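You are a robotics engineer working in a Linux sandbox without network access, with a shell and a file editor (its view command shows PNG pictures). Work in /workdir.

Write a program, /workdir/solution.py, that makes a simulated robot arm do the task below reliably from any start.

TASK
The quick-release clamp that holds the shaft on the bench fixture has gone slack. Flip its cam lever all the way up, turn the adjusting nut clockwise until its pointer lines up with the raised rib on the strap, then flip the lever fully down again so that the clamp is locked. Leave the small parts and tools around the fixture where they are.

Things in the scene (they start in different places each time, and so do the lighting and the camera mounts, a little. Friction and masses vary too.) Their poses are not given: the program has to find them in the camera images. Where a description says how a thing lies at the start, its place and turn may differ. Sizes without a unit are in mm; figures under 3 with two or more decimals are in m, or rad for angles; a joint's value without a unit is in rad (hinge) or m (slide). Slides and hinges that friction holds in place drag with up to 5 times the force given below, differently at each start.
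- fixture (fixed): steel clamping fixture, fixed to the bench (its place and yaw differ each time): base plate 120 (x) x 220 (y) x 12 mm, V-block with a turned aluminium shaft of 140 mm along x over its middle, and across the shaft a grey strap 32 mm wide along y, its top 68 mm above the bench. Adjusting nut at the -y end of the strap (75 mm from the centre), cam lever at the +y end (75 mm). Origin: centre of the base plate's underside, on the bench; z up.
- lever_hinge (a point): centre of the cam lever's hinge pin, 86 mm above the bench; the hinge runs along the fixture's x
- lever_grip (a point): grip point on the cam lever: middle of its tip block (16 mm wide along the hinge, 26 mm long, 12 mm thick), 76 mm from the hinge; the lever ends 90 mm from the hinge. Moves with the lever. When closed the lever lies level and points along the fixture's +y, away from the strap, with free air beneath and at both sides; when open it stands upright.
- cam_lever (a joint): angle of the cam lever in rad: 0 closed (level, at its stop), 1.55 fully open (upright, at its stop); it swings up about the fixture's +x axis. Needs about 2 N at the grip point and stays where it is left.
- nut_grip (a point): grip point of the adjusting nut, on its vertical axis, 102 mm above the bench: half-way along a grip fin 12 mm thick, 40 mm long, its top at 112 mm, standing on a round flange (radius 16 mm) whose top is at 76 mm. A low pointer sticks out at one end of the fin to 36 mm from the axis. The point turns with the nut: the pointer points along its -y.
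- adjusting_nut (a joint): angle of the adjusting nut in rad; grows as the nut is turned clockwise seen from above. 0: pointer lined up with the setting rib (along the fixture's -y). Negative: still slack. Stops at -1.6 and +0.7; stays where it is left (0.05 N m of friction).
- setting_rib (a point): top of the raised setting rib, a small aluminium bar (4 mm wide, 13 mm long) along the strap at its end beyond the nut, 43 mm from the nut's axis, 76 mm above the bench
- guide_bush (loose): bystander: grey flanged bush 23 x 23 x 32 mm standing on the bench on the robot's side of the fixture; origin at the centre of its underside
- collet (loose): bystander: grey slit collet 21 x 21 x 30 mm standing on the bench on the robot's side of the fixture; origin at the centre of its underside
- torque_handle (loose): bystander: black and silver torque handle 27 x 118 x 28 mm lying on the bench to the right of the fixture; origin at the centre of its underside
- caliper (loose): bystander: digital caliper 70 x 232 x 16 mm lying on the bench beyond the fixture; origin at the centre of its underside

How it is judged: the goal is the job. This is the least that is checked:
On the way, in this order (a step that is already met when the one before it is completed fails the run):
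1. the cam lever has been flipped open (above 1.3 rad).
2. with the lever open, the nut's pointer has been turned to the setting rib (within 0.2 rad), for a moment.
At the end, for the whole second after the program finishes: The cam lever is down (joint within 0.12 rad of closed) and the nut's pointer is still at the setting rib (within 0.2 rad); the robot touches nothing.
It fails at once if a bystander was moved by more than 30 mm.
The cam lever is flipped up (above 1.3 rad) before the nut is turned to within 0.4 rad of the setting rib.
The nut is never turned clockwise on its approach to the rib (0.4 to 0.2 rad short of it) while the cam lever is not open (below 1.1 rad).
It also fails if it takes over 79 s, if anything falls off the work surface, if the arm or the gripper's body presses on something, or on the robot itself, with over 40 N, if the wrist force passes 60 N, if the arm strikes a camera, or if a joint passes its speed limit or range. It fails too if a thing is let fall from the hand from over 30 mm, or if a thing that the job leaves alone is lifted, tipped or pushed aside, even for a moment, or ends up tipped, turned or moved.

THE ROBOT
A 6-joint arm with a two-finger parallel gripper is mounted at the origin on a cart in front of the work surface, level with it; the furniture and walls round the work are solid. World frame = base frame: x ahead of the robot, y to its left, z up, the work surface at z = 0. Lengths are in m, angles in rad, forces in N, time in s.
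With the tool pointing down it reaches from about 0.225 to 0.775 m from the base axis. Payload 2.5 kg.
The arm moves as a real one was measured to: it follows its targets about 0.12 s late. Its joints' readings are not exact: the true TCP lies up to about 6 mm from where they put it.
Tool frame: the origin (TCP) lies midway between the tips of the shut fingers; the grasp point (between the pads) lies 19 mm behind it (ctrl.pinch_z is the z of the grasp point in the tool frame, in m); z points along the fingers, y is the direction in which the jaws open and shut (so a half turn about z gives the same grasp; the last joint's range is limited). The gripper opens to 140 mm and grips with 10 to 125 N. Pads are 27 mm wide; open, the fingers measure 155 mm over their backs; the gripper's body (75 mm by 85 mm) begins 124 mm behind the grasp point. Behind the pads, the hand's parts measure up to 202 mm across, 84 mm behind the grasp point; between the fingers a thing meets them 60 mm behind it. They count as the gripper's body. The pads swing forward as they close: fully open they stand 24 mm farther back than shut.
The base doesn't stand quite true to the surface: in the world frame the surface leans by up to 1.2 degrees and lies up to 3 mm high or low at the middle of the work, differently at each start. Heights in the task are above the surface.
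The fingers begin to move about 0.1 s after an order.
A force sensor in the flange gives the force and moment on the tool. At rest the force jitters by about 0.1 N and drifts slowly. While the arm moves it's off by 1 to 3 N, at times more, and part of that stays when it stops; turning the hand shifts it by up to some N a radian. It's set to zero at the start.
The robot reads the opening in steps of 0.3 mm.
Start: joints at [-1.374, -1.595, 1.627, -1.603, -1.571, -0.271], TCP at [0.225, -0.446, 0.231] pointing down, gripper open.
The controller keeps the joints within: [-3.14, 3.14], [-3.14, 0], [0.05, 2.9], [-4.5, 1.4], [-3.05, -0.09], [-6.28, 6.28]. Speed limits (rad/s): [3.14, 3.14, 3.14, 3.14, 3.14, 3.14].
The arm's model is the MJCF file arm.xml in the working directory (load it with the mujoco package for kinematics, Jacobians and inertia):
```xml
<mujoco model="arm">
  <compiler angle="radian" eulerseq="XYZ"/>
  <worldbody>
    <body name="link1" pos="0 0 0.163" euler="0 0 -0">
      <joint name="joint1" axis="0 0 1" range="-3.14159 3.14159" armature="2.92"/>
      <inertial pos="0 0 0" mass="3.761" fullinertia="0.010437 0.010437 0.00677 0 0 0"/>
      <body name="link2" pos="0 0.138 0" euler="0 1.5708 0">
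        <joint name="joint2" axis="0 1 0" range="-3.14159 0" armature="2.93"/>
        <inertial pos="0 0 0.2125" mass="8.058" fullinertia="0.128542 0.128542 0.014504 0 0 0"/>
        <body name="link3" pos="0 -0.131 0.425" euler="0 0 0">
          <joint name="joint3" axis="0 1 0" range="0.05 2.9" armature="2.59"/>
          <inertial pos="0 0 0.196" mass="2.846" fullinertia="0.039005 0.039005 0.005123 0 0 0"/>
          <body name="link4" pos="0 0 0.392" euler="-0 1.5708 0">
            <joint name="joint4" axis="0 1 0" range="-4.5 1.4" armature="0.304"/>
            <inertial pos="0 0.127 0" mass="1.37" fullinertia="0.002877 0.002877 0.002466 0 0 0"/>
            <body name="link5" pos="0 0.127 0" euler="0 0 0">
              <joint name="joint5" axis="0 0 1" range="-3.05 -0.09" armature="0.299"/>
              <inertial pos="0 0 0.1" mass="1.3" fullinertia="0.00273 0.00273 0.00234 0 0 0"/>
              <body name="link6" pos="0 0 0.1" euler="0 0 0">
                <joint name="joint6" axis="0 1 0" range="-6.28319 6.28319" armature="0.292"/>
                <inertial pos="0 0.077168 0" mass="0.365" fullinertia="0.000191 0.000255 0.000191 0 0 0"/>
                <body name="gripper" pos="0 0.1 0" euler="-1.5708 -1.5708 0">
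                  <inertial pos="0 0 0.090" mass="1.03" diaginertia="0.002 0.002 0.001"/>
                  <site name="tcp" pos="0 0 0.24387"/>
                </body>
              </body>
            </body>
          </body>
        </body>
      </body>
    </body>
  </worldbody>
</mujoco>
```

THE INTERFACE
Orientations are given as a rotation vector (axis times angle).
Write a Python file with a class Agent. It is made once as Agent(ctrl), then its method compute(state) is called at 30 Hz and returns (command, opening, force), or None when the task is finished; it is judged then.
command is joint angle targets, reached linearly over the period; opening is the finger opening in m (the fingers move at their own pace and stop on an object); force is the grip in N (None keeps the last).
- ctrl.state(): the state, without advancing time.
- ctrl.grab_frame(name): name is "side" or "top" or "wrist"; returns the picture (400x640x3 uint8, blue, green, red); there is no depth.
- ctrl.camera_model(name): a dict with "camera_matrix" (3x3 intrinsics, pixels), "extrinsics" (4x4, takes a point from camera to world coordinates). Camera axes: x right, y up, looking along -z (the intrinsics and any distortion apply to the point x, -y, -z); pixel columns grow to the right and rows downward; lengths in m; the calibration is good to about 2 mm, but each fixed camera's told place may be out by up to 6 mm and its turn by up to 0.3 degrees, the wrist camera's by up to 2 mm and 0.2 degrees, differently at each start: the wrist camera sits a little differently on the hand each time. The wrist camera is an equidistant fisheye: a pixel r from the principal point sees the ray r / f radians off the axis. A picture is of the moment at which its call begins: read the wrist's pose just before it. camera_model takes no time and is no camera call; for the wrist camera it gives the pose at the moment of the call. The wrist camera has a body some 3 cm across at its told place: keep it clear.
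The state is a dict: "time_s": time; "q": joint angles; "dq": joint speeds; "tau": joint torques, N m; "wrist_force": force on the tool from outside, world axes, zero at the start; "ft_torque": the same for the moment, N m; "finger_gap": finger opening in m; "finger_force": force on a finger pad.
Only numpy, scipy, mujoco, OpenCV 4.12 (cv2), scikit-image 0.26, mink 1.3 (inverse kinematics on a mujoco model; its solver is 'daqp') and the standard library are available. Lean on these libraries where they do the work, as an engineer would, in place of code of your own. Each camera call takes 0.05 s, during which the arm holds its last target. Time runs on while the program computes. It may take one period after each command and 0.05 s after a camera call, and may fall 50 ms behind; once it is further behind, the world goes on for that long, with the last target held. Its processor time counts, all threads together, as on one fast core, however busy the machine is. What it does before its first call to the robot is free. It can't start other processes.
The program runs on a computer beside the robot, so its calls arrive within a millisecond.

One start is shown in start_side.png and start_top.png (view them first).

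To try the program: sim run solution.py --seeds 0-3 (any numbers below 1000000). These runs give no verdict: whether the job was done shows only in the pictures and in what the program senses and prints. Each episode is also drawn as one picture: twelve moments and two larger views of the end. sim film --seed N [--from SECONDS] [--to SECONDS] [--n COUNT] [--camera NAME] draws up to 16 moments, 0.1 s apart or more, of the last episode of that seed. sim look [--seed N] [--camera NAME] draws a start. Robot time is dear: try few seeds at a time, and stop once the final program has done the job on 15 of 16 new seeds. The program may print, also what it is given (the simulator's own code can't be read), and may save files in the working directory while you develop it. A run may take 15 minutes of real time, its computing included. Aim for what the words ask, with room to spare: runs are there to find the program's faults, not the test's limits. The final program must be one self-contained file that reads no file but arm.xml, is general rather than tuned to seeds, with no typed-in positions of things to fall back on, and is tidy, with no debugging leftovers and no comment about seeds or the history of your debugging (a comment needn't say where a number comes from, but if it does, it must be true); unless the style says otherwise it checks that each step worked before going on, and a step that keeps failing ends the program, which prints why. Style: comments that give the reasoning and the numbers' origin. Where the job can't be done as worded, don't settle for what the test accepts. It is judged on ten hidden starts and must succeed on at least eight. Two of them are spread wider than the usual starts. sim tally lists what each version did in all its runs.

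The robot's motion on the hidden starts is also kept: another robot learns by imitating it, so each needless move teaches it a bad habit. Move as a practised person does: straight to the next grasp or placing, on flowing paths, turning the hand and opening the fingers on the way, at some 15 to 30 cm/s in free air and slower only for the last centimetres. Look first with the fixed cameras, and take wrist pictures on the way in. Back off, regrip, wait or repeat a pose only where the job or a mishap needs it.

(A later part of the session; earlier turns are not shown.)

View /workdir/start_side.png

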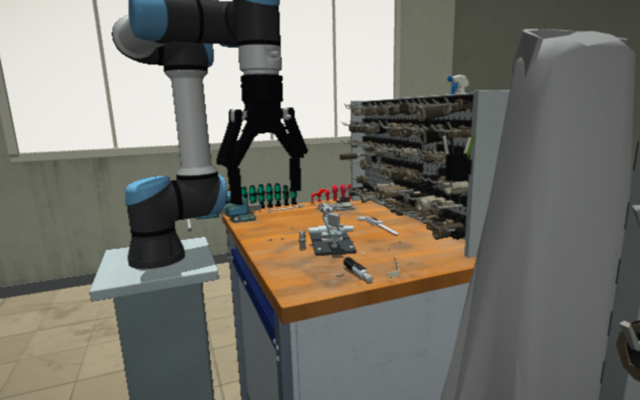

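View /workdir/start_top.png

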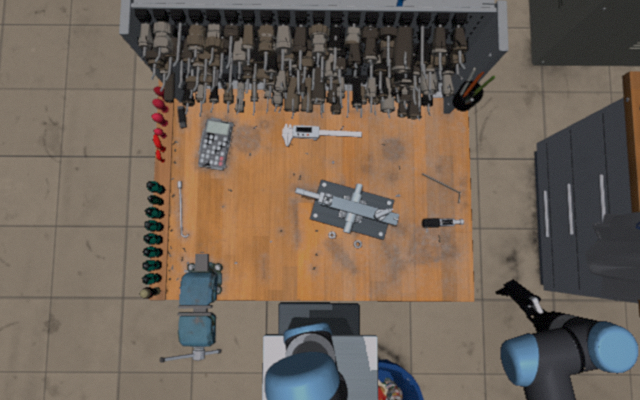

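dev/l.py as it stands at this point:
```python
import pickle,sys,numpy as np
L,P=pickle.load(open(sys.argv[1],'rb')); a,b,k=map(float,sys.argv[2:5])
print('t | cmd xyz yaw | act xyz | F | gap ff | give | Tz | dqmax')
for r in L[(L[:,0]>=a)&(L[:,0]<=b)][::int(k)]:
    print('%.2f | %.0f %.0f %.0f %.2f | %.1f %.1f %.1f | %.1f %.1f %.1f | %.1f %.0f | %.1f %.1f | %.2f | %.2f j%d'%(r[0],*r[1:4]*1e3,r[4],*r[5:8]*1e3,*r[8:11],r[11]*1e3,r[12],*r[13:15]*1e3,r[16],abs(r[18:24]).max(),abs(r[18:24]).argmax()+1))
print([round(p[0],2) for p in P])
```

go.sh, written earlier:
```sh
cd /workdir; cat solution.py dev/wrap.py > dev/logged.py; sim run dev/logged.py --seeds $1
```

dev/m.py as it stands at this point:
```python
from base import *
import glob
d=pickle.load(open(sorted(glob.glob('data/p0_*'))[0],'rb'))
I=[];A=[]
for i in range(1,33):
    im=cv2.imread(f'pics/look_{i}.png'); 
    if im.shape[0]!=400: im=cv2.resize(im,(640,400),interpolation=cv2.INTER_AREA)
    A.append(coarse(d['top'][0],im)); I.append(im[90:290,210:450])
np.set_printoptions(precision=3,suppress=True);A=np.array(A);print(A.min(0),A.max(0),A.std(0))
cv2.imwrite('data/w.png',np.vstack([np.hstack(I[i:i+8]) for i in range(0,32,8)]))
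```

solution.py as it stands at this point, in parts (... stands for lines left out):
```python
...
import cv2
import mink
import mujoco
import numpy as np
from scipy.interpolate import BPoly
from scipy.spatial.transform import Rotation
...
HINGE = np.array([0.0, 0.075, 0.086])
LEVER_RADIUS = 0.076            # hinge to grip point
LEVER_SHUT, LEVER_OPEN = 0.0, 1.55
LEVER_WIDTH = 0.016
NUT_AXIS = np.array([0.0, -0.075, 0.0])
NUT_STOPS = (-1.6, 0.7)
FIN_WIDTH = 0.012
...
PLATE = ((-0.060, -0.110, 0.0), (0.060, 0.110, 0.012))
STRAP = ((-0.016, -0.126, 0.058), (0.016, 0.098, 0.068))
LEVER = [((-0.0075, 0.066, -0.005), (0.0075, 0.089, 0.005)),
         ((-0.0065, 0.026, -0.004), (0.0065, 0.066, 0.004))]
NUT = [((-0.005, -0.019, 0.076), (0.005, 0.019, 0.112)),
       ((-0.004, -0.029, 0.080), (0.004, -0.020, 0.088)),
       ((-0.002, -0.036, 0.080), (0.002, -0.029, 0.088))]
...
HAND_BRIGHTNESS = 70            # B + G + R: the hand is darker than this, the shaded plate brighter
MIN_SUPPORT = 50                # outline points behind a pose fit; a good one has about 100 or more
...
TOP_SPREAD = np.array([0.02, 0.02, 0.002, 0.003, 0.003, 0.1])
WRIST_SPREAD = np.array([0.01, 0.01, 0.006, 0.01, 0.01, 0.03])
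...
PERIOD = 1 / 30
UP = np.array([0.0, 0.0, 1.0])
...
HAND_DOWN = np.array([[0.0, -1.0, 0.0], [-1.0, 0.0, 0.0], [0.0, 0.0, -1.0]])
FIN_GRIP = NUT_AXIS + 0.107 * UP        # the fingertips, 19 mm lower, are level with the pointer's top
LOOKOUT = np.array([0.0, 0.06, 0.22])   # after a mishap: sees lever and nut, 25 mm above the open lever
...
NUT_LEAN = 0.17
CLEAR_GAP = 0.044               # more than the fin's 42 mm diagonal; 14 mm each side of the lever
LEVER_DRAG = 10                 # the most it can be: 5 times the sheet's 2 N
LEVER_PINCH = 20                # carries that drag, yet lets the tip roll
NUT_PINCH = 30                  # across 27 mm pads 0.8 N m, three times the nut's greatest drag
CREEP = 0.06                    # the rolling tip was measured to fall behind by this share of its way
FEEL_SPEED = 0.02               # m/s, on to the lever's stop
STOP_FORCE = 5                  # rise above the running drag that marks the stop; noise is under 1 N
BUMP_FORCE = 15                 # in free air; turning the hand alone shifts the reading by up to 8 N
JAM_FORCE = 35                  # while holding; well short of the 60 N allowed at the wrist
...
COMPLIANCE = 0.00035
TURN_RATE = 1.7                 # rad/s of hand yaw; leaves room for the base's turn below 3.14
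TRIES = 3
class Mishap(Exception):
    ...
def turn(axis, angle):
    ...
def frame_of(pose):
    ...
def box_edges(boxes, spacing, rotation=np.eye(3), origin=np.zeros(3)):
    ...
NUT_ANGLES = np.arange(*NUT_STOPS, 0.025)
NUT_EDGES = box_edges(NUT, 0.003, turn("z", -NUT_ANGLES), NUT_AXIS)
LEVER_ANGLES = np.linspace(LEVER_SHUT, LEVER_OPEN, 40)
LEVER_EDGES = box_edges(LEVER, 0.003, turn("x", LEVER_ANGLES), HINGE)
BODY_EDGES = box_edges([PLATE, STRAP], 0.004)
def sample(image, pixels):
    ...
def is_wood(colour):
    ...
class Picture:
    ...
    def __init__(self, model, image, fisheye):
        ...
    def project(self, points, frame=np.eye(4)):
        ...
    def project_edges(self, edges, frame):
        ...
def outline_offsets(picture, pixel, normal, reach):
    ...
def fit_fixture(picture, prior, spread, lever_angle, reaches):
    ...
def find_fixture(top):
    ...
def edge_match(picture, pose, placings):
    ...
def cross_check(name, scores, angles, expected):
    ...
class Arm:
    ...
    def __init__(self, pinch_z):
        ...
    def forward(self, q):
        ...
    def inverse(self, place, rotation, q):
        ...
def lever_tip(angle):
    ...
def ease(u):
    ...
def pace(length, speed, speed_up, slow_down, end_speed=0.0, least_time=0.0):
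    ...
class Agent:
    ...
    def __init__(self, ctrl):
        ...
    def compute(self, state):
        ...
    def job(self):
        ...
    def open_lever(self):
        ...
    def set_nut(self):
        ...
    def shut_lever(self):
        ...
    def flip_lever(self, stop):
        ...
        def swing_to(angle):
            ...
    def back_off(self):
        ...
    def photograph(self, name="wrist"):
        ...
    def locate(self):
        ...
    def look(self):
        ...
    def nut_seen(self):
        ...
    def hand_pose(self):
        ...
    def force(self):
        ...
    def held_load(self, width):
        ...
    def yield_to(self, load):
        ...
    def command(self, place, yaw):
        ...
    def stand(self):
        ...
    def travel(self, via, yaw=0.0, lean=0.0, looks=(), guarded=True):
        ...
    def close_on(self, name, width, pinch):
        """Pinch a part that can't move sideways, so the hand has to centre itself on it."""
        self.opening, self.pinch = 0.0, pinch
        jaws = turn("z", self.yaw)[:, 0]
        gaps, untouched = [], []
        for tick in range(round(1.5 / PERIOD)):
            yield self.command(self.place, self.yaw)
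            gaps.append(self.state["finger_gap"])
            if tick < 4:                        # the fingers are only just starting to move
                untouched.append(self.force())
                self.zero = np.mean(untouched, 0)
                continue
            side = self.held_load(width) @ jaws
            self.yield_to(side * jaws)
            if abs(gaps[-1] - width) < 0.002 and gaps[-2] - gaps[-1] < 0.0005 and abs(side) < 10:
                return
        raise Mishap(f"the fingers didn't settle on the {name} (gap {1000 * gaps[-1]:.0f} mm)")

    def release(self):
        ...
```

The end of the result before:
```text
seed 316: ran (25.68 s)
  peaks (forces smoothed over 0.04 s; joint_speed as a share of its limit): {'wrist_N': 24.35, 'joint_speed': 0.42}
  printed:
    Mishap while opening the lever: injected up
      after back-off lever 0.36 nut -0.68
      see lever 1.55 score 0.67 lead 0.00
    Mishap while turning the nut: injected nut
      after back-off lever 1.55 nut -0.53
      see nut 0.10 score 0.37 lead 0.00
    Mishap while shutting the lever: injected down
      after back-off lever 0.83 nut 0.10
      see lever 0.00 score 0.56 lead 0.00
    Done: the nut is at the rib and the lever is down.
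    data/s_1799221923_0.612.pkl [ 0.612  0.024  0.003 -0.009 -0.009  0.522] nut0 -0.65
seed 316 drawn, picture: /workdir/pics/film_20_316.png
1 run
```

```bash
cd /workdir; python - <<'E'
import sys,pickle,glob
from solution import *
L,PP=pickle.load(open(glob.glob('data/s_*0.612.pkl')[0],'rb')); I=[];J=[]
for t,K,E,im,s,la in PP:
    P=Picture({'camera_matrix':K,'extrinsics':E},im,True); m=edge_match(P,s,NUT_EDGES); print(round(t,1),NUT_ANGLES[m.argmax()].round(2),m.max().round(2),m[62:70].round(2))
for t,K,E,im,s,la in PP[-3:-1]:
    P=Picture({'camera_matrix':K,'extrinsics':E},im,True); F=frame_of(s)
    u=np.round(P.project(np.array([0,-.09,.09]),F)); r=48;z=5
    im=cv2.resize(cv2.convertScaleAbs(cv2.getRectSubPix(im,(2*r+1,2*r+1),tuple(u)),alpha=1.9),None,fx=z,fy=z,interpolation=cv2.INTER_CUBIC); I.append(im.copy())
    p,_,fc=P.project_edges(box_edges(NUT,.003,origin=NUT_AXIS),F)
    for a in p[fc>0]: cv2.circle(im,tuple(int(x) for x in (a-u+r+.5)*z),1,(0,0,255),-1)
    I.append(im)
cv2.imwrite('data/w.png',np.hstack(I))
E
python dev/l.py data/s_*0.612.pkl 13.5 17 3
```

View /workdir/data/w.png

```text
2.5 -0.65 0.38 [-0.02 -0.02 -0.02 -0.02 -0.01 -0.01 -0.01 -0.  ]
3.0 -0.8 0.02 [-0.03 -0.03 -0.03 -0.03 -0.03 -0.03 -0.02 -0.02]
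6.5 -0.65 0.36 [-0.18 -0.16 -0.17 -0.19 -0.21 -0.2  -0.17 -0.14]
6.7 -0.65 0.39 [-0.07 -0.08 -0.12 -0.16 -0.18 -0.17 -0.15 -0.14]
7.4 -0.63 0.21 [ 0.01 -0.   -0.01 -0.01 -0.03 -0.04 -0.05 -0.04]
9.5 -0.68 0.52 [-0.03 -0.05 -0.1  -0.15 -0.18 -0.18 -0.16 -0.15]
10.5 -0.6 0.37 [0.03 0.03 0.03 0.04 0.04 0.04 0.05 0.04]
14.0 -0.53 0.37 [-0.05 -0.05 -0.1  -0.16 -0.2  -0.19 -0.17 -0.15]
15.0 -0.48 0.35 [0.01 0.02 0.02 0.03 0.04 0.05 0.05 0.05]
16.8 0.1 0.37 [0.14 0.21 0.28 0.32 0.34 0.35 0.37 0.32]
20.9 0.1 0.37 [0.23 0.25 0.29 0.36 0.36 0.36 0.37 0.32]
23.5 -1.6 0.0 [0. 0. 0. 0. 0. 0. 0. 0.]
t | cmd xyz yaw | act xyz | F | gap ff | give | Tz | dqmax
13.50 | 0 23 220 0.14 | 0.4 -2.1 220.0 | -0.5 0.4 -0.1 | 44.0 0 | 0.0 0.0 | -0.02 | 1.18 j6
13.60 | 0 36 220 0.06 | 0.3 15.4 220.0 | 0.3 -1.4 -0.8 | 44.0 0 | 0.0 0.0 | -0.02 | 1.07 j6
13.70 | 0 47 220 0.01 | 0.3 30.0 220.0 | 1.0 -0.6 -0.7 | 44.0 0 | 0.0 0.0 | -0.01 | 0.84 j6
13.80 | 0 54 220 0.00 | 0.2 41.7 220.0 | 0.1 -0.1 -0.6 | 44.0 0 | 0.0 0.0 | -0.01 | 0.53 j6
13.90 | 0 59 220 0.00 | 0.1 50.4 220.0 | -0.1 -0.8 -1.1 | 44.0 0 | 0.0 0.0 | -0.00 | 0.21 j6
14.00 | 0 60 220 0.00 | 0.1 56.2 220.0 | 0.3 -0.4 -0.5 | 44.0 0 | 0.0 0.0 | -0.01 | 0.09 j6
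14.15 | 0 57 219 0.00 | -0.2 58.6 219.9 | -0.2 0.1 -0.0 | 44.0 0 | 0.0 0.0 | 0.01 | 0.02 j6
14.25 | 0 49 216 0.01 | -0.1 57.4 219.3 | -0.5 0.4 0.0 | 44.0 0 | 0.0 0.0 | -0.01 | 0.03 j4
14.35 | 0 35 210 0.04 | 0.0 51.8 216.9 | -0.2 0.4 -0.0 | 44.0 0 | 0.0 0.0 | -0.01 | 0.20 j6
14.45 | 0 16 202 0.09 | 0.1 40.6 212.3 | 0.2 0.8 0.2 | 44.0 0 | 0.0 0.0 | -0.01 | 0.48 j6
14.55 | 0 -9 192 0.16 | 0.2 23.8 205.6 | 0.3 -0.4 0.2 | 44.0 0 | 0.0 0.0 | -0.01 | 0.74 j6
14.65 | 0 -32 182 0.24 | 0.3 1.8 196.8 | 0.4 -0.0 -1.0 | 44.0 0 | 0.0 0.0 | -0.01 | 0.93 j6
14.75 | 0 -51 172 0.32 | 0.3 -21.6 186.8 | -0.3 -0.8 -1.5 | 44.0 0 | 0.0 0.0 | -0.02 | 1.00 j6
14.85 | 0 -66 159 0.39 | 0.3 -42.5 176.4 | -0.6 0.0 -1.0 | 44.0 0 | 0.0 0.0 | -0.03 | 0.99 j6
14.95 | 0 -72 144 0.46 | 0.2 -59.1 164.4 | -0.8 -0.6 0.6 | 44.0 0 | 0.0 0.0 | -0.02 | 0.89 j6
15.10 | 0 -74 131 0.50 | -0.2 -70.4 144.5 | -1.1 -1.3 -1.8 | 44.0 0 | 0.0 0.0 | -0.04 | 0.41 j6
15.20 | 0 -75 120 0.52 | 0.1 -72.8 135.6 | -1.0 -0.9 0.5 | 44.0 0 | 0.0 0.0 | -0.03 | 0.43 j4
15.30 | 0 -75 113 0.53 | -0.0 -74.1 125.1 | -1.3 -1.1 -0.4 | 44.0 0 | 0.0 0.0 | -0.03 | 0.32 j4
15.40 | 0 -75 108 0.53 | -0.1 -74.6 116.4 | -1.1 -1.4 -0.4 | 44.0 0 | 0.0 0.0 | -0.03 | 0.19 j4
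15.50 | 0 -75 107 0.53 | -0.1 -74.8 110.6 | -0.9 -1.7 -0.6 | 44.0 0 | 0.0 0.0 | -0.02 | 0.11 j4
15.60 | 0 -75 107 0.53 | -0.1 -74.9 107.8 | -1.4 -1.5 -0.1 | 44.0 0 | 0.0 0.0 | -0.03 | 0.04 j4
15.70 | 0 -75 107 0.53 | -0.0 -75.0 107.1 | -1.6 -1.5 -0.7 | 29.9 0 | 0.0 0.0 | -0.03 | 0.01 j4
15.80 | 0 -75 107 0.53 | 0.4 -74.7 107.2 | 0.6 0.7 0.6 | 10.6 33 | 0.0 -0.0 | 0.05 | 0.00 j1
15.90 | 0 -75 107 0.50 | 0.4 -74.7 107.2 | 0.6 1.0 1.2 | 10.6 33 | 0.1 0.0 | 0.11 | 0.03 j6
16.00 | 0 -75 107 0.43 | 0.4 -74.8 107.2 | 0.6 0.7 1.2 | 10.6 33 | 0.1 0.0 | 0.24 | 0.36 j6
16.10 | 0 -75 107 0.31 | 0.4 -75.0 107.2 | 1.7 0.3 1.0 | 10.6 33 | 0.2 0.0 | 0.24 | 0.84 j6
16.20 | 0 -75 107 0.18 | 0.4 -75.2 107.2 | 1.3 -0.4 0.2 | 10.6 33 | 0.2 0.0 | 0.21 | 1.23 j6
16.30 | 0 -75 107 0.08 | 0.4 -75.5 107.2 | 0.7 -2.5 -0.8 | 10.6 33 | 0.2 0.0 | 0.17 | 1.28 j6
16.40 | 0 -75 107 0.02 | 0.4 -75.6 107.2 | 1.0 -4.3 -0.9 | 10.6 33 | 0.2 -0.1 | 0.16 | 0.99 j6
16.50 | 0 -75 107 0.00 | 0.4 -75.7 107.2 | 1.5 -4.2 -1.5 | 10.6 33 | 0.2 -0.2 | 0.18 | 0.60 j6
16.60 | 0 -75 107 0.00 | 0.4 -75.8 107.2 | 1.5 -4.4 -1.2 | 10.6 33 | 0.3 -0.4 | 0.18 | 0.21 j6
16.70 | 0 -75 107 0.00 | 0.4 -75.8 107.2 | 1.4 -4.1 -1.1 | 10.6 33 | 0.3 -0.4 | 0.19 | 0.05 j6
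16.85 | 0 -74 108 0.00 | 0.3 -75.4 107.0 | 0.2 -0.1 -0.6 | 43.2 0 | 0.0 0.0 | 0.00 | 0.00 j4
16.95 | 0 -69 112 0.00 | 0.2 -74.7 107.4 | -0.3 -0.8 -0.8 | 44.0 0 | 0.0 0.0 | 0.01 | 0.03 j2
[2.45, 3.0, 6.48, 6.73, 7.38, 9.5, 10.52, 14.03, 15.02, 16.77, 20.92, 23.53]
```

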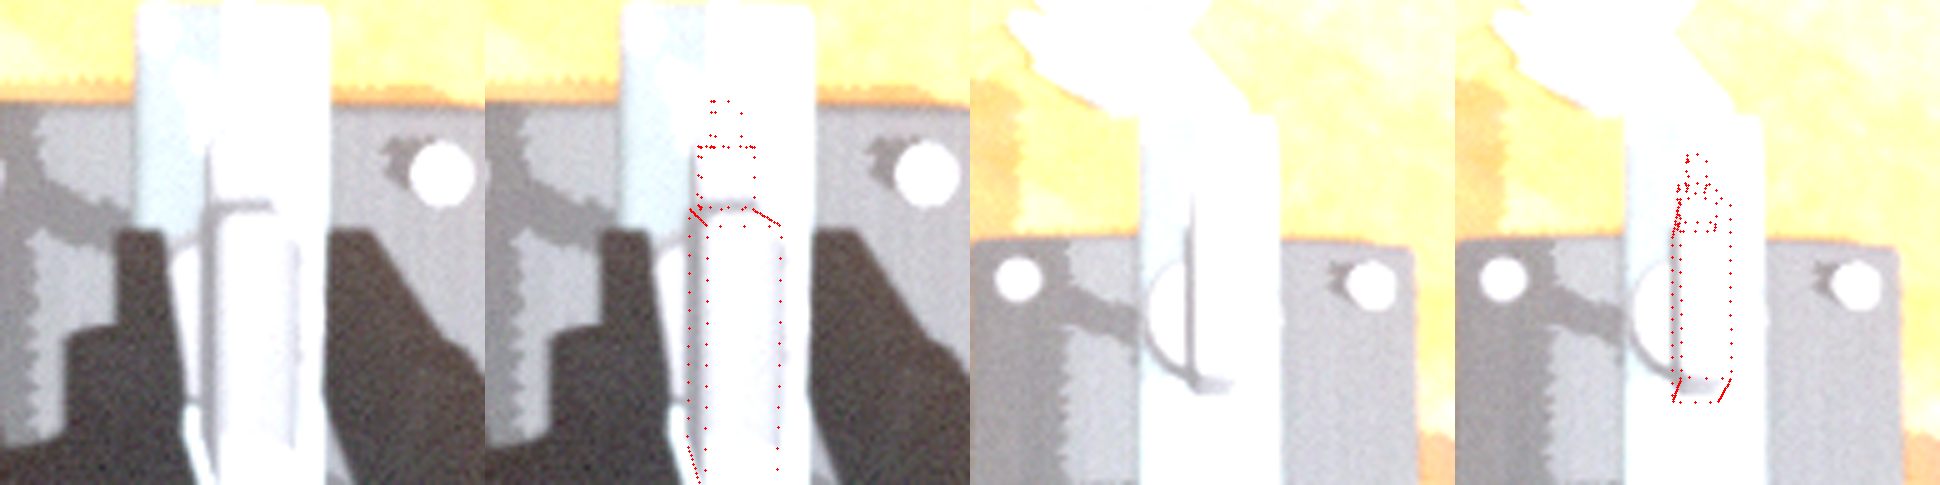

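View /workdir/pics/film_20_316.png

```bash
cd /workdir; sed -n '1,72p;265,420p' solution.py; python - <<'E'
import cv2
im=cv2.imread('pics/film_20_316.png');cv2.imwrite('data/w.png',cv2.resize(im[675:925,240:390],None,fx=4,fy=4,interpolation=cv2.INTER_CUBIC))
E
```

View /workdir/data/w.png

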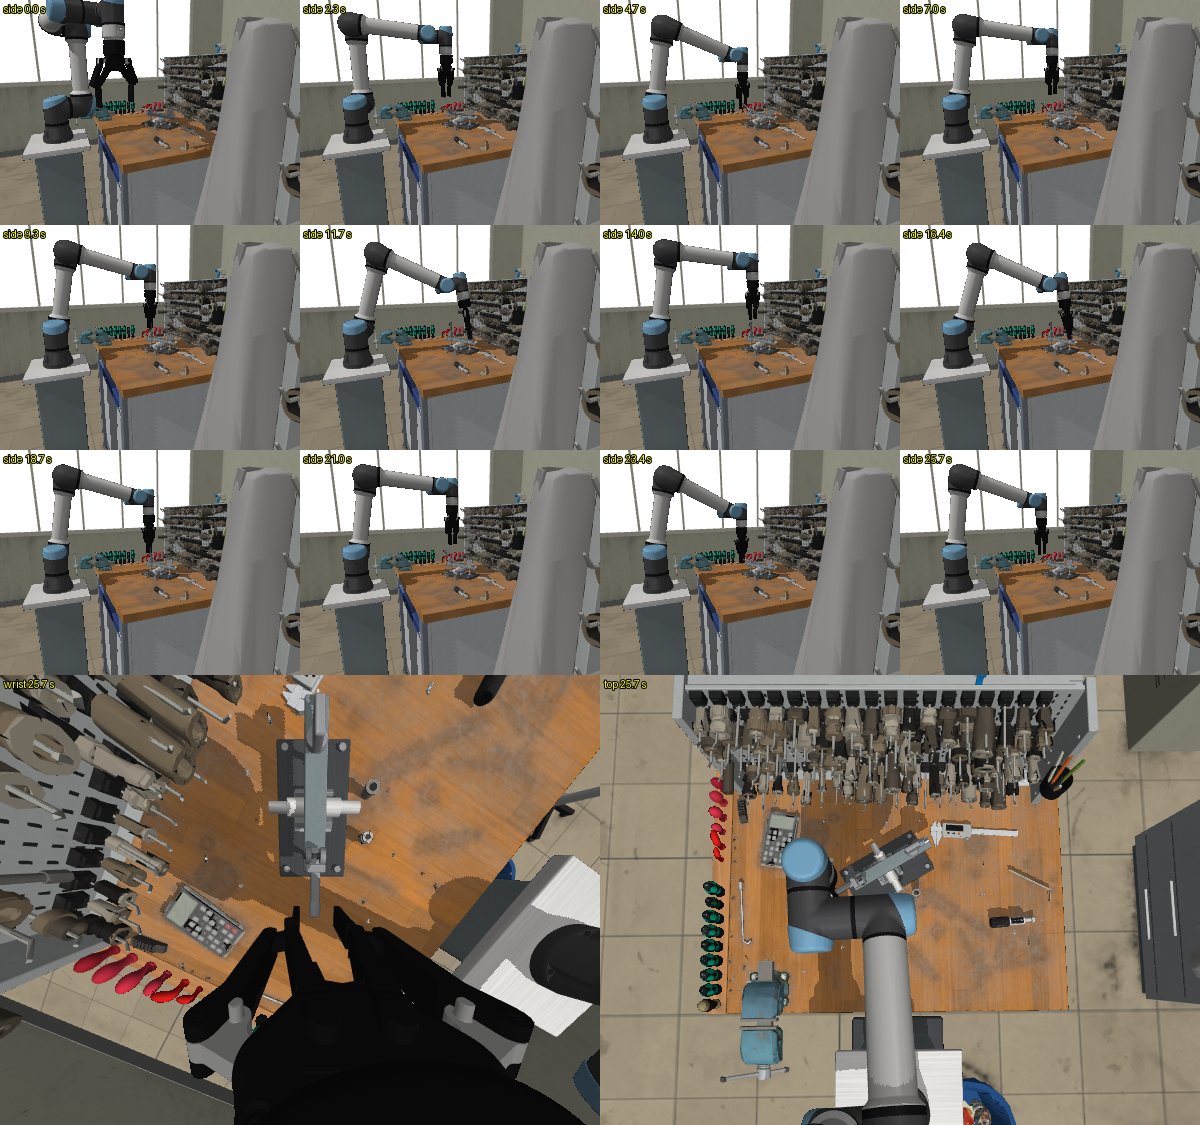

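```text
"""Re-tension a quick-release clamp: lever up, nut round to the rib, lever down.

The overhead camera finds the fixture; wrist pictures taken on the way in refine its pose and
read the nut. The hand stays upright at the lever, because tilting with it could swing the wrist
into the tool rack behind the fixture. So the lever's tip is pinched lightly and rolls between
the pads, as it would between finger and thumb.

Lengths are in m, angles in rad, forces in N. Hand poses are in the fixture's frame.
"""
import cv2
import mink
import mujoco
import numpy as np
from scipy.interpolate import BPoly
from scipy.spatial.transform import Rotation

# ---- The fixture, from the task sheet ----
HINGE = np.array([0.0, 0.075, 0.086])
LEVER_RADIUS = 0.076            # hinge to grip point
LEVER_SHUT, LEVER_OPEN = 0.0, 1.55
LEVER_WIDTH = 0.016
NUT_AXIS = np.array([0.0, -0.075, 0.0])
NUT_STOPS = (-1.6, 0.7)
FIN_WIDTH = 0.012

# Parts as boxes (low corner, high corner); the lever's about its hinge, the nut's about its axis.
# The strap's ends, the lever's shank and the pointer were measured in wrist pictures, where the
# fin and the lever's tip, with their rounded corners, also look 1 to 3 mm smaller than they are.
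PLATE = ((-0.060, -0.110, 0.0), (0.060, 0.110, 0.012))
STRAP = ((-0.016, -0.126, 0.058), (0.016, 0.098, 0.068))
LEVER = [((-0.0075, 0.066, -0.005), (0.0075, 0.089, 0.005)),
         ((-0.0065, 0.026, -0.004), (0.0065, 0.066, 0.004))]
NUT = [((-0.005, -0.019, 0.076), (0.005, 0.019, 0.112)),
       ((-0.004, -0.029, 0.080), (0.004, -0.020, 0.088)),
       ((-0.002, -0.036, 0.080), (0.002, -0.029, 0.088))]

# ---- Seeing ----
HAND_BRIGHTNESS = 70            # B + G + R: the hand is darker than this, the shaded plate brighter
MIN_SUPPORT = 50                # outline points behind a pose fit; a good one has about 100 or more
# How far (x, y, z, lean, lean, yaw) may be out before a fit. One distant view can't tell height
# or lean, so the overhead fit keeps the bench level and only the wrist fits find them.
TOP_SPREAD = np.array([0.02, 0.02, 0.002, 0.003, 0.003, 0.1])
WRIST_SPREAD = np.array([0.01, 0.01, 0.006, 0.01, 0.01, 0.03])

# ---- Moving ----
PERIOD = 1 / 30
UP = np.array([0.0, 0.0, 1.0])
# The hand at yaw 0: jaws along the hinge, camera on the side the pointer has to end up on.
HAND_DOWN = np.array([[0.0, -1.0, 0.0], [-1.0, 0.0, 0.0], [0.0, 0.0, -1.0]])
FIN_GRIP = NUT_AXIS + 0.107 * UP        # the fingertips, 19 mm lower, are level with the pointer's top
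LOOKOUT = np.array([0.0, 0.06, 0.22])   # after a mishap: sees lever and nut, 25 mm above the open lever
# A slack pointer turns the camera (70 mm off the hand's axis, 204 mm up) towards the rack.
# Leaning the hand away from the pointer by this much halves that overhang.
NUT_LEAN = 0.17
CLEAR_GAP = 0.044               # more than the fin's 42 mm diagonal; 14 mm each side of the lever
LEVER_DRAG = 10                 # the most it can be: 5 times the sheet's 2 N
LEVER_PINCH = 20                # carries that drag, yet lets the tip roll
NUT_PINCH = 30                  # across 27 mm pads 0.8 N m, three times the nut's greatest drag
CREEP = 0.06                    # the rolling tip was measured to fall behind by this share of its way
FEEL_SPEED = 0.02               # m/s, on to the lever's stop
STOP_FORCE = 5                  # rise above the running drag that marks the stop; noise is under 1 N
BUMP_FORCE = 15                 # in free air; turning the hand alone shifts the reading by up to 8 N
JAM_FORCE = 35                  # while holding; well short of the 60 N allowed at the wrist
# The held hand yields at this speed per newton. Against the measured stiffness of about 10 N/mm
# that sheds a load in 0.3 s, slowly enough to be stable with the arm's lag.
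COMPLIANCE = 0.00035
TURN_RATE = 1.7                 # rad/s of hand yaw; leaves room for the base's turn below 3.14
TRIES = 3


class Mishap(Exception):
    """A step didn't work; the message says how."""
def lever_tip(angle):
    return HINGE + LEVER_RADIUS * np.array([0, np.cos(angle), np.sin(angle)])


def ease(u):
    """0 to 1 with zero slope at both ends; the steepest slope is 1.5."""
    u = np.clip(u, 0, 1)
    return u * u * (3 - 2 * u)


def pace(length, speed, speed_up, slow_down, end_speed=0.0, least_time=0.0):
    """Share of the way covered after each period, for a move with limited acceleration."""
    length = max(length, 1e-4)
    s = length * ease(np.linspace(0, 1, 200))
    v = np.minimum(speed, np.sqrt(np.minimum(2 * speed_up * s, end_speed ** 2 + 2 * slow_down * (length - s))))
    t = np.r_[0, np.cumsum(2 * np.diff(s) / (v[1:] + v[:-1]))]
    periods = int(np.ceil(max(t[-1], least_time) / PERIOD))
    return np.interp(np.linspace(0, t[-1], periods + 1)[1:], t, s / length)


class Agent:
    """The job is written as generators that yield one command a period."""

    def __init__(self, ctrl):
        self.ctrl = ctrl
        self.arm = Arm(ctrl.pinch_z)
        self.state = self.q = None
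        self.fixture_seen = None            # latest estimate of the fixture's pose
        self.fixture = None                 # the pose steered by, which glides towards it
        self.lever_angle = LEVER_SHUT
        self.nut_scores = np.zeros(len(NUT_ANGLES))     # summed over pictures, as shadows move
        self.place, self.yaw = None, 0.0    # target of the grasp point and the hand's yaw
        self.lean = 0.0                     # of the hand about its jaws' axis, away from the camera
        self.give = np.zeros(3)             # how far the hand has yielded; turns with the hand
        self.zero = np.zeros(3)             # force reading with nothing touched
        self.opening, self.pinch = CLEAR_GAP, LEVER_PINCH
        self.commands = self.job()

    def compute(self, state):
        self.state = state
        try:
            return next(self.commands, None)
        except Mishap as mishap:
            print("Stopped:", mishap)
            return None

    # ---- The job ----

    def job(self):
        self.locate()
        for name, step in (("opening the lever", self.open_lever), ("turning the nut", self.set_nut),
                           ("shutting the lever", self.shut_lever)):
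            for tries_left in reversed(range(TRIES)):
                try:
                    yield from step()
                    break
                except Mishap as mishap:
                    print(f"Mishap while {name}: {mishap}")
                    yield from self.back_off()
                    if not tries_left:
                        raise Mishap(f"{name} failed {TRIES} times; the last time, {mishap}")
        yield from self.travel([self.place + 0.06 * UP])
        print("Done: the nut is at the rib and the lever is down.")

    def open_lever(self):
        # The path bends over the fixture's middle, where the wrist camera sees all of it.
        tip = lever_tip(self.lever_angle)
        yield from self.travel([self.place[2] * UP, tip + 0.11 * UP, tip + 0.06 * UP, tip], looks=(0.17, 0.05))
        yield from self.flip_lever(LEVER_OPEN)

    def set_nut(self):
        if self.lever_angle < LEVER_OPEN - 0.15:        # knocked down in a mishap
            yield from self.open_lever()
        # Closing pads square the fin to the hand, so the nut's starting angle need only be roughly
        # right: where it ends is set by the hand's yaw against the fixture.
        start_yaw = -NUT_ANGLES[self.nut_scores.argmax()]
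        end_axis, end_zero = self.nut_seen(), self.force()
        yield from self.travel([FIN_GRIP + (0, 0.03, 0.07), FIN_GRIP + 0.065 * UP, FIN_GRIP + 0.04 * UP, FIN_GRIP],
                               start_yaw, NUT_LEAN, looks=(0.035,))
        yield from self.close_on("nut's fin", FIN_WIDTH, NUT_PINCH)
        # The errors of the camera's mount and of the force reading turn with the hand. Both were
        # just met at yaw 0 as well, so they are blended back to those values during the turn.
        start_origin, start_zero = self.fixture_seen[:2].copy(), self.zero
        shift = end_axis - self.nut_seen()
        for share in pace(abs(start_yaw), 1.3, 5, 4):
            self.fixture_seen[:2] = start_origin + share * shift
            self.zero = start_zero + share * (end_zero - start_zero)
            yield self.command(FIN_GRIP, start_yaw * (1 - share))
            self.yield_to(self.held_load(FIN_WIDTH))
        for _ in range(round(1 / PERIOD)):      # the hand is still catching up with its target
            if abs(self.hand_pose()[1]) < 0.02:
                break
            yield self.command(FIN_GRIP, 0.0)
            self.yield_to(self.held_load(FIN_WIDTH))
        # A fin 0.1 rad askew would hold the 27 mm pads 2.7 mm further apart.
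        if abs(self.hand_pose()[1]) > 0.05 or self.state["finger_gap"] > FIN_WIDTH + 0.0015:
            raise Mishap("the nut didn't follow the hand to the rib")
        yield from self.release()
        cross_check("nut", edge_match(self.photograph(), self.fixture_seen, NUT_EDGES), NUT_ANGLES, 0.0)

    def shut_lever(self):
        # Fin and lever now lie in one plane, so the open jaws slide off the one and on to the other.
        tip = lever_tip(self.lever_angle)
        bend = (self.place + tip) / 2
        bend[2] = max(self.place[2], tip[2])
        yield from self.travel([bend, tip])
        yield from self.flip_lever(LEVER_SHUT)

    def flip_lever(self, stop):
        """Pinch the tip, swing it round until the stop is felt, let go and look."""
        yield from self.close_on("lever", LEVER_WIDTH, LEVER_PINCH)
        start = self.lever_angle
        sense = 1 if stop == LEVER_OPEN else -1
        drags = []

        def swing_to(angle):
            yield self.command(lever_tip(angle) + CREEP * (lever_tip(angle) - lever_tip(start)), 0.0)
            load = self.held_load(LEVER_WIDTH)
            ahead = sense * np.array([0, -np.sin(angle), np.cos(angle)])
            drags.append(-load @ ahead)
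            self.yield_to(load + drags[-1] * ahead)         # give way in every direction but ahead

        # Briskly to 3 mm short of the stop, then slowly to at most 15 mm beyond where it should be.
        brisk = max(abs(stop - start) - 0.04, 0.0)
        for share in pace(brisk * LEVER_RADIUS, 0.14, 0.45, 0.3, FEEL_SPEED):
            yield from swing_to(start + sense * share * brisk)
        running = np.median(drags[-8:]) if brisk > 0.3 else LEVER_DRAG      # too short a swing can't tell
        for swung in np.arange(brisk, brisk + 0.24, FEEL_SPEED * PERIOD / LEVER_RADIUS)[1:]:
            yield from swing_to(start + sense * swung)
            if drags[-1] > running + STOP_FORCE:
                break
        else:
            raise Mishap("the lever's stop wasn't felt")
        self.stand()
        yield from self.release()
        self.lever_angle = stop
        cross_check("lever", edge_match(self.look(), self.fixture_seen, LEVER_EDGES), LEVER_ANGLES, stop)

    def back_off(self):
        """Let go, rise clear and see afresh where everything is."""
        self.stand()
        yield from self.release()
        above = np.r_[self.place[:2], LOOKOUT[2]]
        yield from self.travel([above], self.yaw, self.lean, guarded=False)
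        yield from self.travel([LOOKOUT])
        self.nut_scores[:] = 0
        self.lever_angle = LEVER_ANGLES[edge_match(self.look(), self.fixture_seen, LEVER_EDGES).argmax()]

    # ---- Seeing ----

    def photograph(self, name="wrist"):
        model = self.ctrl.camera_model(name)
        return Picture(model, self.ctrl.grab_frame(name), fisheye=name == "wrist")

    def locate(self):
        self.fixture = find_fixture(self.photograph("top"))
```

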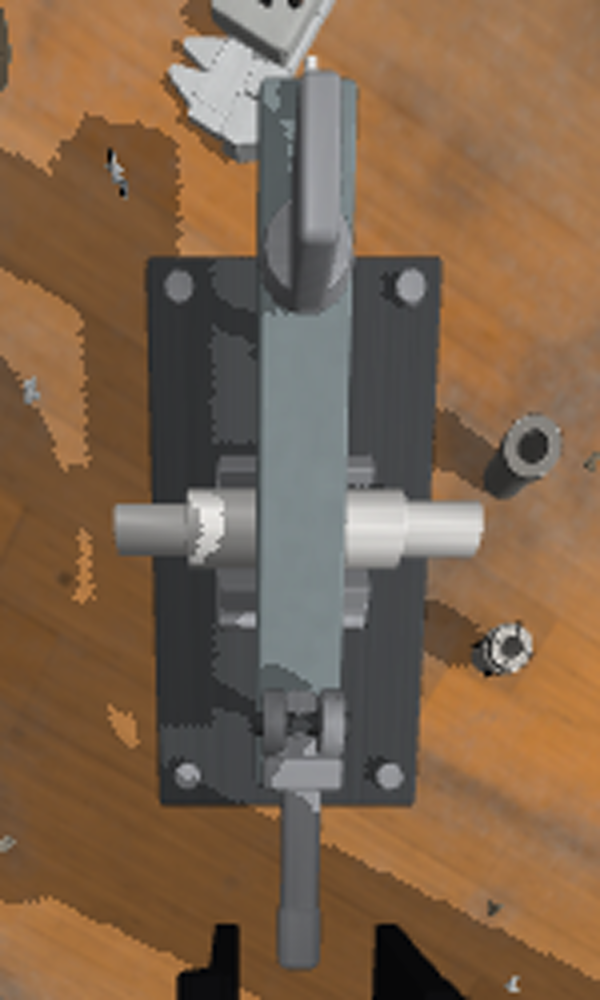

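```bash
cd /workdir; python - <<'E'
s=open('solution.py').read()
a="            if abs(gaps[-1] - width) < 0.002 and"
assert a in s
s=s.replace(a,"            # The pads squash, so the gap reads up to 1.5 mm less than the part's width.\n            if abs(gaps[-1] - width) < 0.003 and")
open('solution.py','w').write(s)
E
sim run solution.py --seeds 5000-5007
```

```text
seed 5000: ran (13.68 s)
  peaks (forces smoothed over 0.04 s; joint_speed as a share of its limit): {'wrist_N': 19.14, 'joint_speed': 0.48}
  printed:
    Done: the nut is at the rib and the lever is down.
seed 5001: ran (14.45 s)
  peaks (forces smoothed over 0.04 s; joint_speed as a share of its limit): {'wrist_N': 19.96, 'joint_speed': 0.6}
  printed:
    Done: the nut is at the rib and the lever is down.
seed 5002: ran (13.78 s)
  peaks (forces smoothed over 0.04 s; joint_speed as a share of its limit): {'wrist_N': 20.67, 'joint_speed': 0.44}
  printed:
    Done: the nut is at the rib and the lever is down.
seed 5003: ran (13.98 s)
  peaks (forces smoothed over 0.04 s; joint_speed as a share of its limit): {'wrist_N': 21.89, 'joint_speed': 0.61}
  printed:
    Done: the nut is at the rib and the lever is down.
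seed 5004: ran (13.88 s)
  peaks (forces smoothed over 0.04 s; joint_speed as a share of its limit): {'wrist_N': 22.56, 'joint_speed': 0.6}
  printed:
    Done: the nut is at the rib and the lever is down.
seed 5005: ran (13.68 s)
  peaks (forces smoothed over 0.04 s; joint_speed as a share of its limit): {'wrist_N': 29.18, 'joint_speed': 0.46}
  printed:
    Done: the nut is at the rib and the lever is down.
seed 5006: ran (13.95 s)
  peaks (forces smoothed over 0.04 s; joint_speed as a share of its limit): {'wrist_N': 20.8, 'joint_speed': 0.58}
  printed:
    Done: the nut is at the rib and the lever is down.
seed 5007: ran (17.15 s)
  peaks (forces smoothed over 0.04 s; joint_speed as a share of its limit): {'wrist_N': 22.23, 'joint_speed': 0.42}
  printed:
    Mishap while shutting the lever: the part jammed at 37 N
    Mishap while shutting the lever: the part jammed at 39 N
    Mishap while shutting the lever: the part jammed at 37 N
    Stopped: shutting the lever failed 3 times; the last time, the part jammed at 37 N
seed 5000 drawn, picture: /workdir/pics/film_28_5000.png
seed 5001 drawn, picture: /workdir/pics/film_28_5001.png
seed 5002 drawn, picture: /workdir/pics/film_28_5002.png
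seed 5003 drawn, picture: /workdir/pics/film_28_5003.png
seed 5004 drawn, picture: /workdir/pics/film_28_5004.png
seed 5005 drawn, picture: /workdir/pics/film_28_5005.png
seed 5006 drawn, picture: /workdir/pics/film_28_5006.png
seed 5007 drawn, picture: /workdir/pics/film_28_5007.png
8 run
```

```bash
cd /workdir; bash dev/go.sh 5007,5005; for f in $(ls -t data/s_* | head -2); do echo $f; python - $f <<'E'
import pickle,sys,numpy as np,subprocess
L,P=pickle.load(open(sys.argv[1],'rb'))
n=np.linalg.norm(L[:,8:11],axis=1); last=0
for t in L[n>17,0]:
    if t-last>.6:
        last=t; print(subprocess.run(['python','dev/l.py',sys.argv[1],str(t-.11),str(t+.25),'1'],capture_output=True,text=True).stdout)
E
done
```

```text
seed 5007: ran (17.15 s)
  peaks (forces smoothed over 0.04 s; joint_speed as a share of its limit): {'wrist_N': 22.23, 'joint_speed': 0.42}
  printed:
      see lever 1.55 score 0.56 lead 0.00
      see nut 0.02 score 0.48 lead 0.00
    Mishap while shutting the lever: the part jammed at 37 N
    Mishap while shutting the lever: the part jammed at 39 N
    Mishap while shutting the lever: the part jammed at 37 N
    Stopped: shutting the lever failed 3 times; the last time, the part jammed at 37 N
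    data/s_1799222030_0.543.pkl [ 0.543 -0.058 -0.    -0.013 -0.001  0.344] nut0 -0.55
seed 5005: ran (13.68 s)
  peaks (forces smoothed over 0.04 s; joint_speed as a share of its limit): {'wrist_N': 29.18, 'joint_speed': 0.46}
  printed:
      see lever 1.55 score 0.60 lead 0.00
      see nut 0.05 score 0.52 lead 0.00
      see lever 0.08 score 0.55 lead 0.00
    Done: the nut is at the rib and the lever is down.
    data/s_1799222030_0.448.pkl [ 0.448  0.111  0.    -0.004  0.004  0.645] nut0 -0.73
seed 5005 drawn, picture: /workdir/pics/film_30_5005.png
seed 5007 drawn, picture: /workdir/pics/film_30_5007.png
2 run
data/s_1799222030_0.543.pkl
t | cmd xyz yaw | act xyz | F | gap ff | give | Tz | dqmax
3.42 | 0 151 86 0.00 | -0.1 151.0 86.2 | -0.1 -0.1 0.1 | 38.2 0 | 0.0 0.0 | 0.01 | 0.02 j4
3.45 | 0 151 86 0.00 | -0.0 151.0 86.1 | -0.2 -0.2 0.2 | 29.9 0 | 0.0 0.0 | 0.02 | 0.01 j3
3.48 | 0 151 86 0.00 | -0.0 151.0 86.1 | -0.3 -0.4 0.1 | 21.7 0 | 0.0 0.0 | 0.01 | 0.00 j4
3.52 | 0 151 86 0.00 | -0.7 151.1 85.8 | -17.4 1.3 1.3 | 15.4 25 | -0.2 0.0 | -0.09 | 0.05 j4
3.55 | 0 151 86 0.00 | -1.0 151.1 85.6 | -9.5 1.0 2.9 | 15.4 25 | -0.3 0.0 | -0.04 | 0.01 j4
3.58 | 0 151 87 0.00 | -1.0 151.1 85.6 | -9.4 1.2 2.6 | 15.4 25 | -0.4 0.0 | -0.01 | 0.00 j1
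3.62 | 0 151 88 0.00 | -1.0 151.0 85.7 | -8.8 0.8 1.4 | 15.4 25 | -0.5 0.0 | 0.00 | 0.01 j2
3.65 | 0 151 90 0.00 | -1.1 151.0 85.8 | -7.8 -0.2 0.1 | 15.4 25 | -0.6 0.0 | 0.02 | 0.02 j4
3.68 | 0 151 92 0.00 | -1.2 151.0 86.2 | -6.2 -1.0 -2.6 | 15.4 24 | -0.6 0.0 | 0.05 | 0.04 j4
3.72 | 0 150 95 0.00 | -1.2 151.0 86.9 | -3.9 -2.9 -6.9 | 15.4 24 | -0.6 -0.0 | 0.07 | 0.08 j4
3.75 | 0 150 98 0.00 | -1.3 150.9 88.0 | -2.9 -3.3 -8.0 | 15.4 24 | -0.7 -0.1 | 0.07 | 0.12 j4
[2.12, 2.67, 5.08, 6.07, 7.95, 10.9, 13.35, 15.8]

t | cmd xyz yaw | act xyz | F | gap ff | give | Tz | dqmax
4.85 | 0 72 167 0.00 | -1.3 74.7 163.4 | -2.3 4.7 -5.4 | 15.4 23 | -0.8 -1.4 | -0.06 | 0.05 j6
4.88 | 0 71 167 0.00 | -1.3 73.9 163.5 | -2.1 4.8 -4.7 | 15.4 23 | -0.9 -1.4 | -0.06 | 0.04 j6
4.92 | -1 73 163 0.00 | -1.3 73.5 163.4 | -3.3 12.9 -1.3 | 15.4 23 | 0.0 0.0 | -0.08 | 0.04 j6
4.95 | -1 73 163 0.00 | -1.3 73.3 163.4 | -3.8 16.8 0.9 | 15.4 23 | 0.0 0.0 | -0.08 | 0.03 j5
4.98 | -1 73 163 0.00 | -1.3 73.4 163.4 | -3.8 14.0 3.3 | 15.4 24 | 0.0 0.0 | -0.08 | 0.03 j4
5.02 | -1 73 163 0.00 | -1.4 73.7 163.3 | -2.9 10.2 2.7 | 15.4 24 | 0.0 0.0 | -0.06 | 0.04 j4
5.05 | -1 73 163 0.00 | -1.3 73.4 163.4 | -1.3 -0.4 -0.5 | 21.2 0 | 0.0 0.0 | 0.02 | 0.06 j4
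5.08 | -1 73 163 0.00 | -1.5 72.8 163.6 | -0.5 -0.3 -0.3 | 29.4 0 | 0.0 0.0 | 0.00 | 0.02 j4
5.17 | -1 72 164 0.00 | -1.7 72.6 163.6 | -0.3 -0.2 -0.2 | 43.7 0 | 0.0 0.0 | -0.00 | 0.01 j6
5.20 | -1 71 164 0.00 | -1.8 72.4 163.7 | -0.2 -0.4 0.0 | 44.0 0 | 0.0 0.0 | 0.00 | 0.02 j5
[2.12, 2.67, 5.08, 6.07, 7.95, 10.9, 13.35, 15.8]

t | cmd xyz yaw | act xyz | F | gap ff | give | Tz | dqmax
6.72 | 0 -75 107 0.55 | -0.0 -75.0 107.2 | 0.6 0.9 0.7 | 38.2 0 | 0.0 0.0 | -0.02 | 0.02 j4
6.75 | 0 -75 107 0.55 | -0.0 -75.0 107.1 | 0.8 0.7 0.5 | 29.9 0 | 0.0 0.0 | -0.02 | 0.01 j4
6.78 | 0 -75 107 0.55 | -0.0 -75.0 107.1 | 0.8 1.0 0.7 | 21.7 0 | 0.0 0.0 | -0.02 | 0.01 j4
6.82 | 0 -75 107 0.55 | -0.2 -75.1 107.0 | -19.2 -1.5 15.0 | 13.5 10 | -0.2 0.0 | -0.97 | 0.13 j5
6.85 | 0 -75 107 0.55 | -1.2 -75.7 107.2 | -13.3 2.3 10.8 | 10.9 33 | -0.3 0.0 | -0.60 | 0.01 j5
6.88 | 0 -75 107 0.55 | -1.2 -75.7 107.2 | -13.3 0.7 9.6 | 10.9 33 | -0.4 0.0 | -0.60 | 0.01 j5
6.92 | 0 -75 107 0.55 | -1.2 -75.7 107.2 | -12.5 1.0 9.3 | 10.9 33 | -0.5 0.0 | -0.57 | 0.01 j5
6.95 | 0 -75 107 0.55 | -1.2 -75.7 107.2 | -12.0 0.9 9.1 | 10.9 33 | -0.7 0.0 | -0.54 | 0.01 j6
6.98 | 0 -75 107 0.55 | -1.2 -75.7 107.2 | -10.9 1.4 8.9 | 10.9 33 | -0.8 0.0 | -0.51 | 0.01 j5
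7.02 | 0 -75 107 0.54 | -1.3 -75.8 107.2 | -10.7 1.5 8.4 | 10.9 33 | -0.9 0.1 | -0.47 | 0.01 j2
7.05 | 0 -75 107 0.53 | -1.3 -75.8 107.2 | -9.7 1.7 8.4 | 10.9 33 | -1.0 0.1 | -0.39 | 0.02 j6
[2.12, 2.67, 5.08, 6.07, 7.95, 10.9, 13.35, 15.8]

t | cmd xyz yaw | act xyz | F | gap ff | give | Tz | dqmax
9.43 | 0 77 162 0.00 | 0.0 76.3 162.0 | -0.0 -0.2 0.3 | 38.2 0 | 0.0 0.0 | 0.00 | 0.01 j1
9.47 | 0 77 162 0.00 | 0.0 76.4 162.0 | 0.1 -0.4 0.0 | 29.9 0 | 0.0 0.0 | -0.00 | 0.01 j1
9.50 | 0 77 162 0.00 | 0.0 76.5 162.0 | -0.1 -0.2 -0.1 | 21.7 0 | 0.0 0.0 | -0.00 | 0.00 j3
9.53 | -1 76 162 -0.00 | -0.9 76.5 162.0 | -28.4 3.8 24.4 | 15.4 25 | 0.0 0.0 | -0.12 | 0.08 j4
9.57 | -1 76 162 -0.00 | -1.3 76.5 162.1 | -17.5 1.8 12.4 | 15.4 23 | 0.0 0.0 | -0.07 | 0.01 j3
9.60 | -1 76 162 -0.00 | -1.4 76.4 162.1 | -15.8 1.8 11.9 | 15.4 23 | 0.0 0.0 | -0.07 | 0.02 j4
9.63 | -1 76 162 -0.00 | -1.5 76.4 162.2 | -13.5 1.3 10.0 | 15.4 23 | 0.0 0.0 | -0.07 | 0.02 j3
9.67 | -1 76 162 -0.00 | -1.2 76.5 162.1 | -0.8 -0.7 -1.0 | 21.2 0 | 0.0 0.0 | -0.00 | 0.05 j4
9.70 | -1 76 162 -0.00 | -0.9 76.5 162.1 | 0.4 -0.5 0.1 | 29.4 0 | 0.0 0.0 | 0.00 | 0.01 j4
9.73 | -1 76 163 -0.00 | -0.9 76.4 162.1 | 0.2 -0.4 -0.0 | 37.6 0 | 0.0 0.0 | 0.00 | 0.01 j3
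9.77 | -1 76 165 -0.00 | -0.9 76.5 162.1 | 0.2 -0.4 -0.4 | 43.2 0 | 0.0 0.0 | 0.01 | 0.01 j4
[2.12, 2.67, 5.08, 6.07, 7.95, 10.9, 13.35, 15.8]

t | cmd xyz yaw | act xyz | F | gap ff | give | Tz | dqmax
11.88 | 0 77 162 0.00 | -0.0 76.6 162.2 | -0.3 -0.1 0.3 | 38.2 0 | 0.0 0.0 | -0.00 | 0.01 j4
11.92 | 0 77 162 0.00 | -0.0 76.6 162.1 | -0.3 -0.0 0.2 | 29.9 0 | 0.0 0.0 | 0.01 | 0.01 j4
11.95 | 0 77 162 0.00 | -0.0 76.6 162.0 | -0.0 -0.1 0.5 | 21.7 0 | 0.0 0.0 | -0.00 | 0.00 j4
11.98 | -1 77 162 -0.00 | -1.0 76.5 162.0 | -29.1 4.9 25.2 | 15.4 25 | 0.0 0.0 | -0.20 | 0.07 j4
12.02 | -1 77 162 -0.00 | -1.3 76.5 162.2 | -17.9 2.8 13.4 | 15.4 23 | 0.0 0.0 | -0.12 | 0.01 j3
12.05 | -1 77 162 -0.00 | -1.4 76.4 162.2 | -16.2 2.6 12.5 | 15.4 23 | 0.0 0.0 | -0.10 | 0.02 j2
12.08 | -1 77 162 -0.00 | -1.5 76.5 162.2 | -14.2 2.0 10.3 | 15.4 23 | 0.0 0.0 | -0.08 | 0.02 j3
12.12 | -1 77 162 -0.00 | -1.2 76.5 162.1 | -1.0 0.1 -0.8 | 21.2 0 | 0.0 0.0 | 0.00 | 0.05 j4
12.15 | -1 77 162 -0.00 | -0.9 76.5 162.1 | 0.1 0.0 -0.0 | 29.4 0 | 0.0 0.0 | 0.01 | 0.02 j4
12.18 | -1 77 163 -0.00 | -0.9 76.5 162.1 | -0.4 -0.1 0.1 | 37.6 0 | 0.0 0.0 | 0.01 | 0.00 j6
12.22 | -1 77 165 -0.00 | -0.9 76.5 162.1 | -0.3 -0.2 -0.3 | 43.2 0 | 0.0 0.0 | 0.01 | 0.01 j4
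[2.12, 2.67, 5.08, 6.07, 7.95, 10.9, 13.35, 15.8]

t | cmd xyz yaw | act xyz | F | gap ff | give | Tz | dqmax
14.33 | 0 77 162 0.00 | -0.0 76.6 162.2 | -0.3 -0.2 -0.1 | 38.2 0 | 0.0 0.0 | 0.01 | 0.01 j4
14.37 | 0 77 162 0.00 | -0.0 76.6 162.1 | -0.5 -0.2 -0.0 | 29.9 0 | 0.0 0.0 | 0.00 | 0.01 j4
14.40 | 0 77 162 0.00 | -0.0 76.6 162.0 | -0.2 0.0 0.2 | 21.7 0 | 0.0 0.0 | 0.01 | 0.01 j4
14.43 | -1 77 162 -0.00 | -0.9 76.5 162.0 | -28.3 4.5 24.3 | 15.4 25 | 0.0 0.0 | -0.20 | 0.07 j4
14.47 | -1 77 162 -0.00 | -1.3 76.5 162.2 | -17.4 2.5 13.0 | 15.4 23 | 0.0 0.0 | -0.13 | 0.01 j4
14.50 | -1 77 162 -0.00 | -1.4 76.4 162.2 | -15.6 2.1 12.4 | 15.4 23 | 0.0 0.0 | -0.10 | 0.02 j3
14.53 | -1 77 162 -0.00 | -1.5 76.5 162.2 | -13.5 1.9 10.6 | 15.4 23 | 0.0 0.0 | -0.10 | 0.02 j3
14.57 | -1 77 162 -0.00 | -1.2 76.5 162.1 | -1.5 0.3 -0.5 | 21.2 0 | 0.0 0.0 | -0.00 | 0.05 j4
14.60 | -1 77 162 -0.00 | -0.9 76.5 162.1 | -0.3 0.2 0.5 | 29.4 0 | 0.0 0.0 | 0.01 | 0.02 j4
14.63 | -1 77 163 -0.00 | -0.8 76.5 162.1 | -0.2 -0.1 0.4 | 37.6 0 | 0.0 0.0 | 0.00 | 0.00 j2
14.67 | -1 77 165 -0.00 | -0.9 76.5 162.1 | -0.1 0.0 0.4 | 43.2 0 | 0.0 0.0 | 0.00 | 0.01 j4
[2.12, 2.67, 5.08, 6.07, 7.95, 10.9, 13.35, 15.8]

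data/s_1799222030_0.448.pkl
t | cmd xyz yaw | act xyz | F | gap ff | give | Tz | dqmax
11.27 | 0 155 79 0.00 | 1.0 155.2 83.0 | 2.1 -1.5 5.7 | 15.4 24 | 0.5 0.1 | 0.05 | 0.07 j4
11.30 | 0 155 78 0.00 | 1.0 155.2 82.2 | 1.9 -1.6 5.8 | 15.4 24 | 0.5 0.1 | 0.04 | 0.07 j4
11.33 | 0 155 78 0.00 | 1.0 155.2 81.5 | 1.3 -1.2 9.0 | 15.4 24 | 0.5 0.1 | 0.03 | 0.07 j4
11.37 | 1 155 81 -0.00 | 1.2 155.1 81.0 | -3.3 1.1 22.7 | 15.4 26 | 0.0 0.0 | -0.06 | 0.06 j4
11.40 | 1 155 81 -0.00 | 1.3 155.1 80.6 | -7.2 2.9 32.0 | 15.4 27 | 0.0 0.0 | -0.13 | 0.04 j4
11.43 | 1 155 81 -0.00 | 1.4 155.0 80.6 | -8.1 3.2 29.6 | 15.4 26 | 0.0 0.0 | -0.13 | 0.04 j4
11.47 | 1 155 81 -0.00 | 1.4 155.0 81.0 | -7.4 2.9 20.9 | 15.4 25 | 0.0 0.0 | -0.12 | 0.05 j4
11.50 | 1 155 81 -0.00 | 1.3 155.1 81.0 | 0.3 -0.2 -0.8 | 21.2 0 | 0.0 0.0 | 0.01 | 0.02 j4
11.53 | 1 155 81 -0.00 | 1.1 155.3 80.9 | 0.5 0.2 -0.5 | 29.4 0 | 0.0 0.0 | 0.01 | 0.02 j4
11.62 | 1 155 82 -0.00 | 1.1 155.4 80.9 | 0.4 0.1 -0.3 | 43.7 0 | 0.0 0.0 | 0.01 | 0.01 j4
[2.45, 3.0, 5.35, 6.33, 8.25, 11.53]
```

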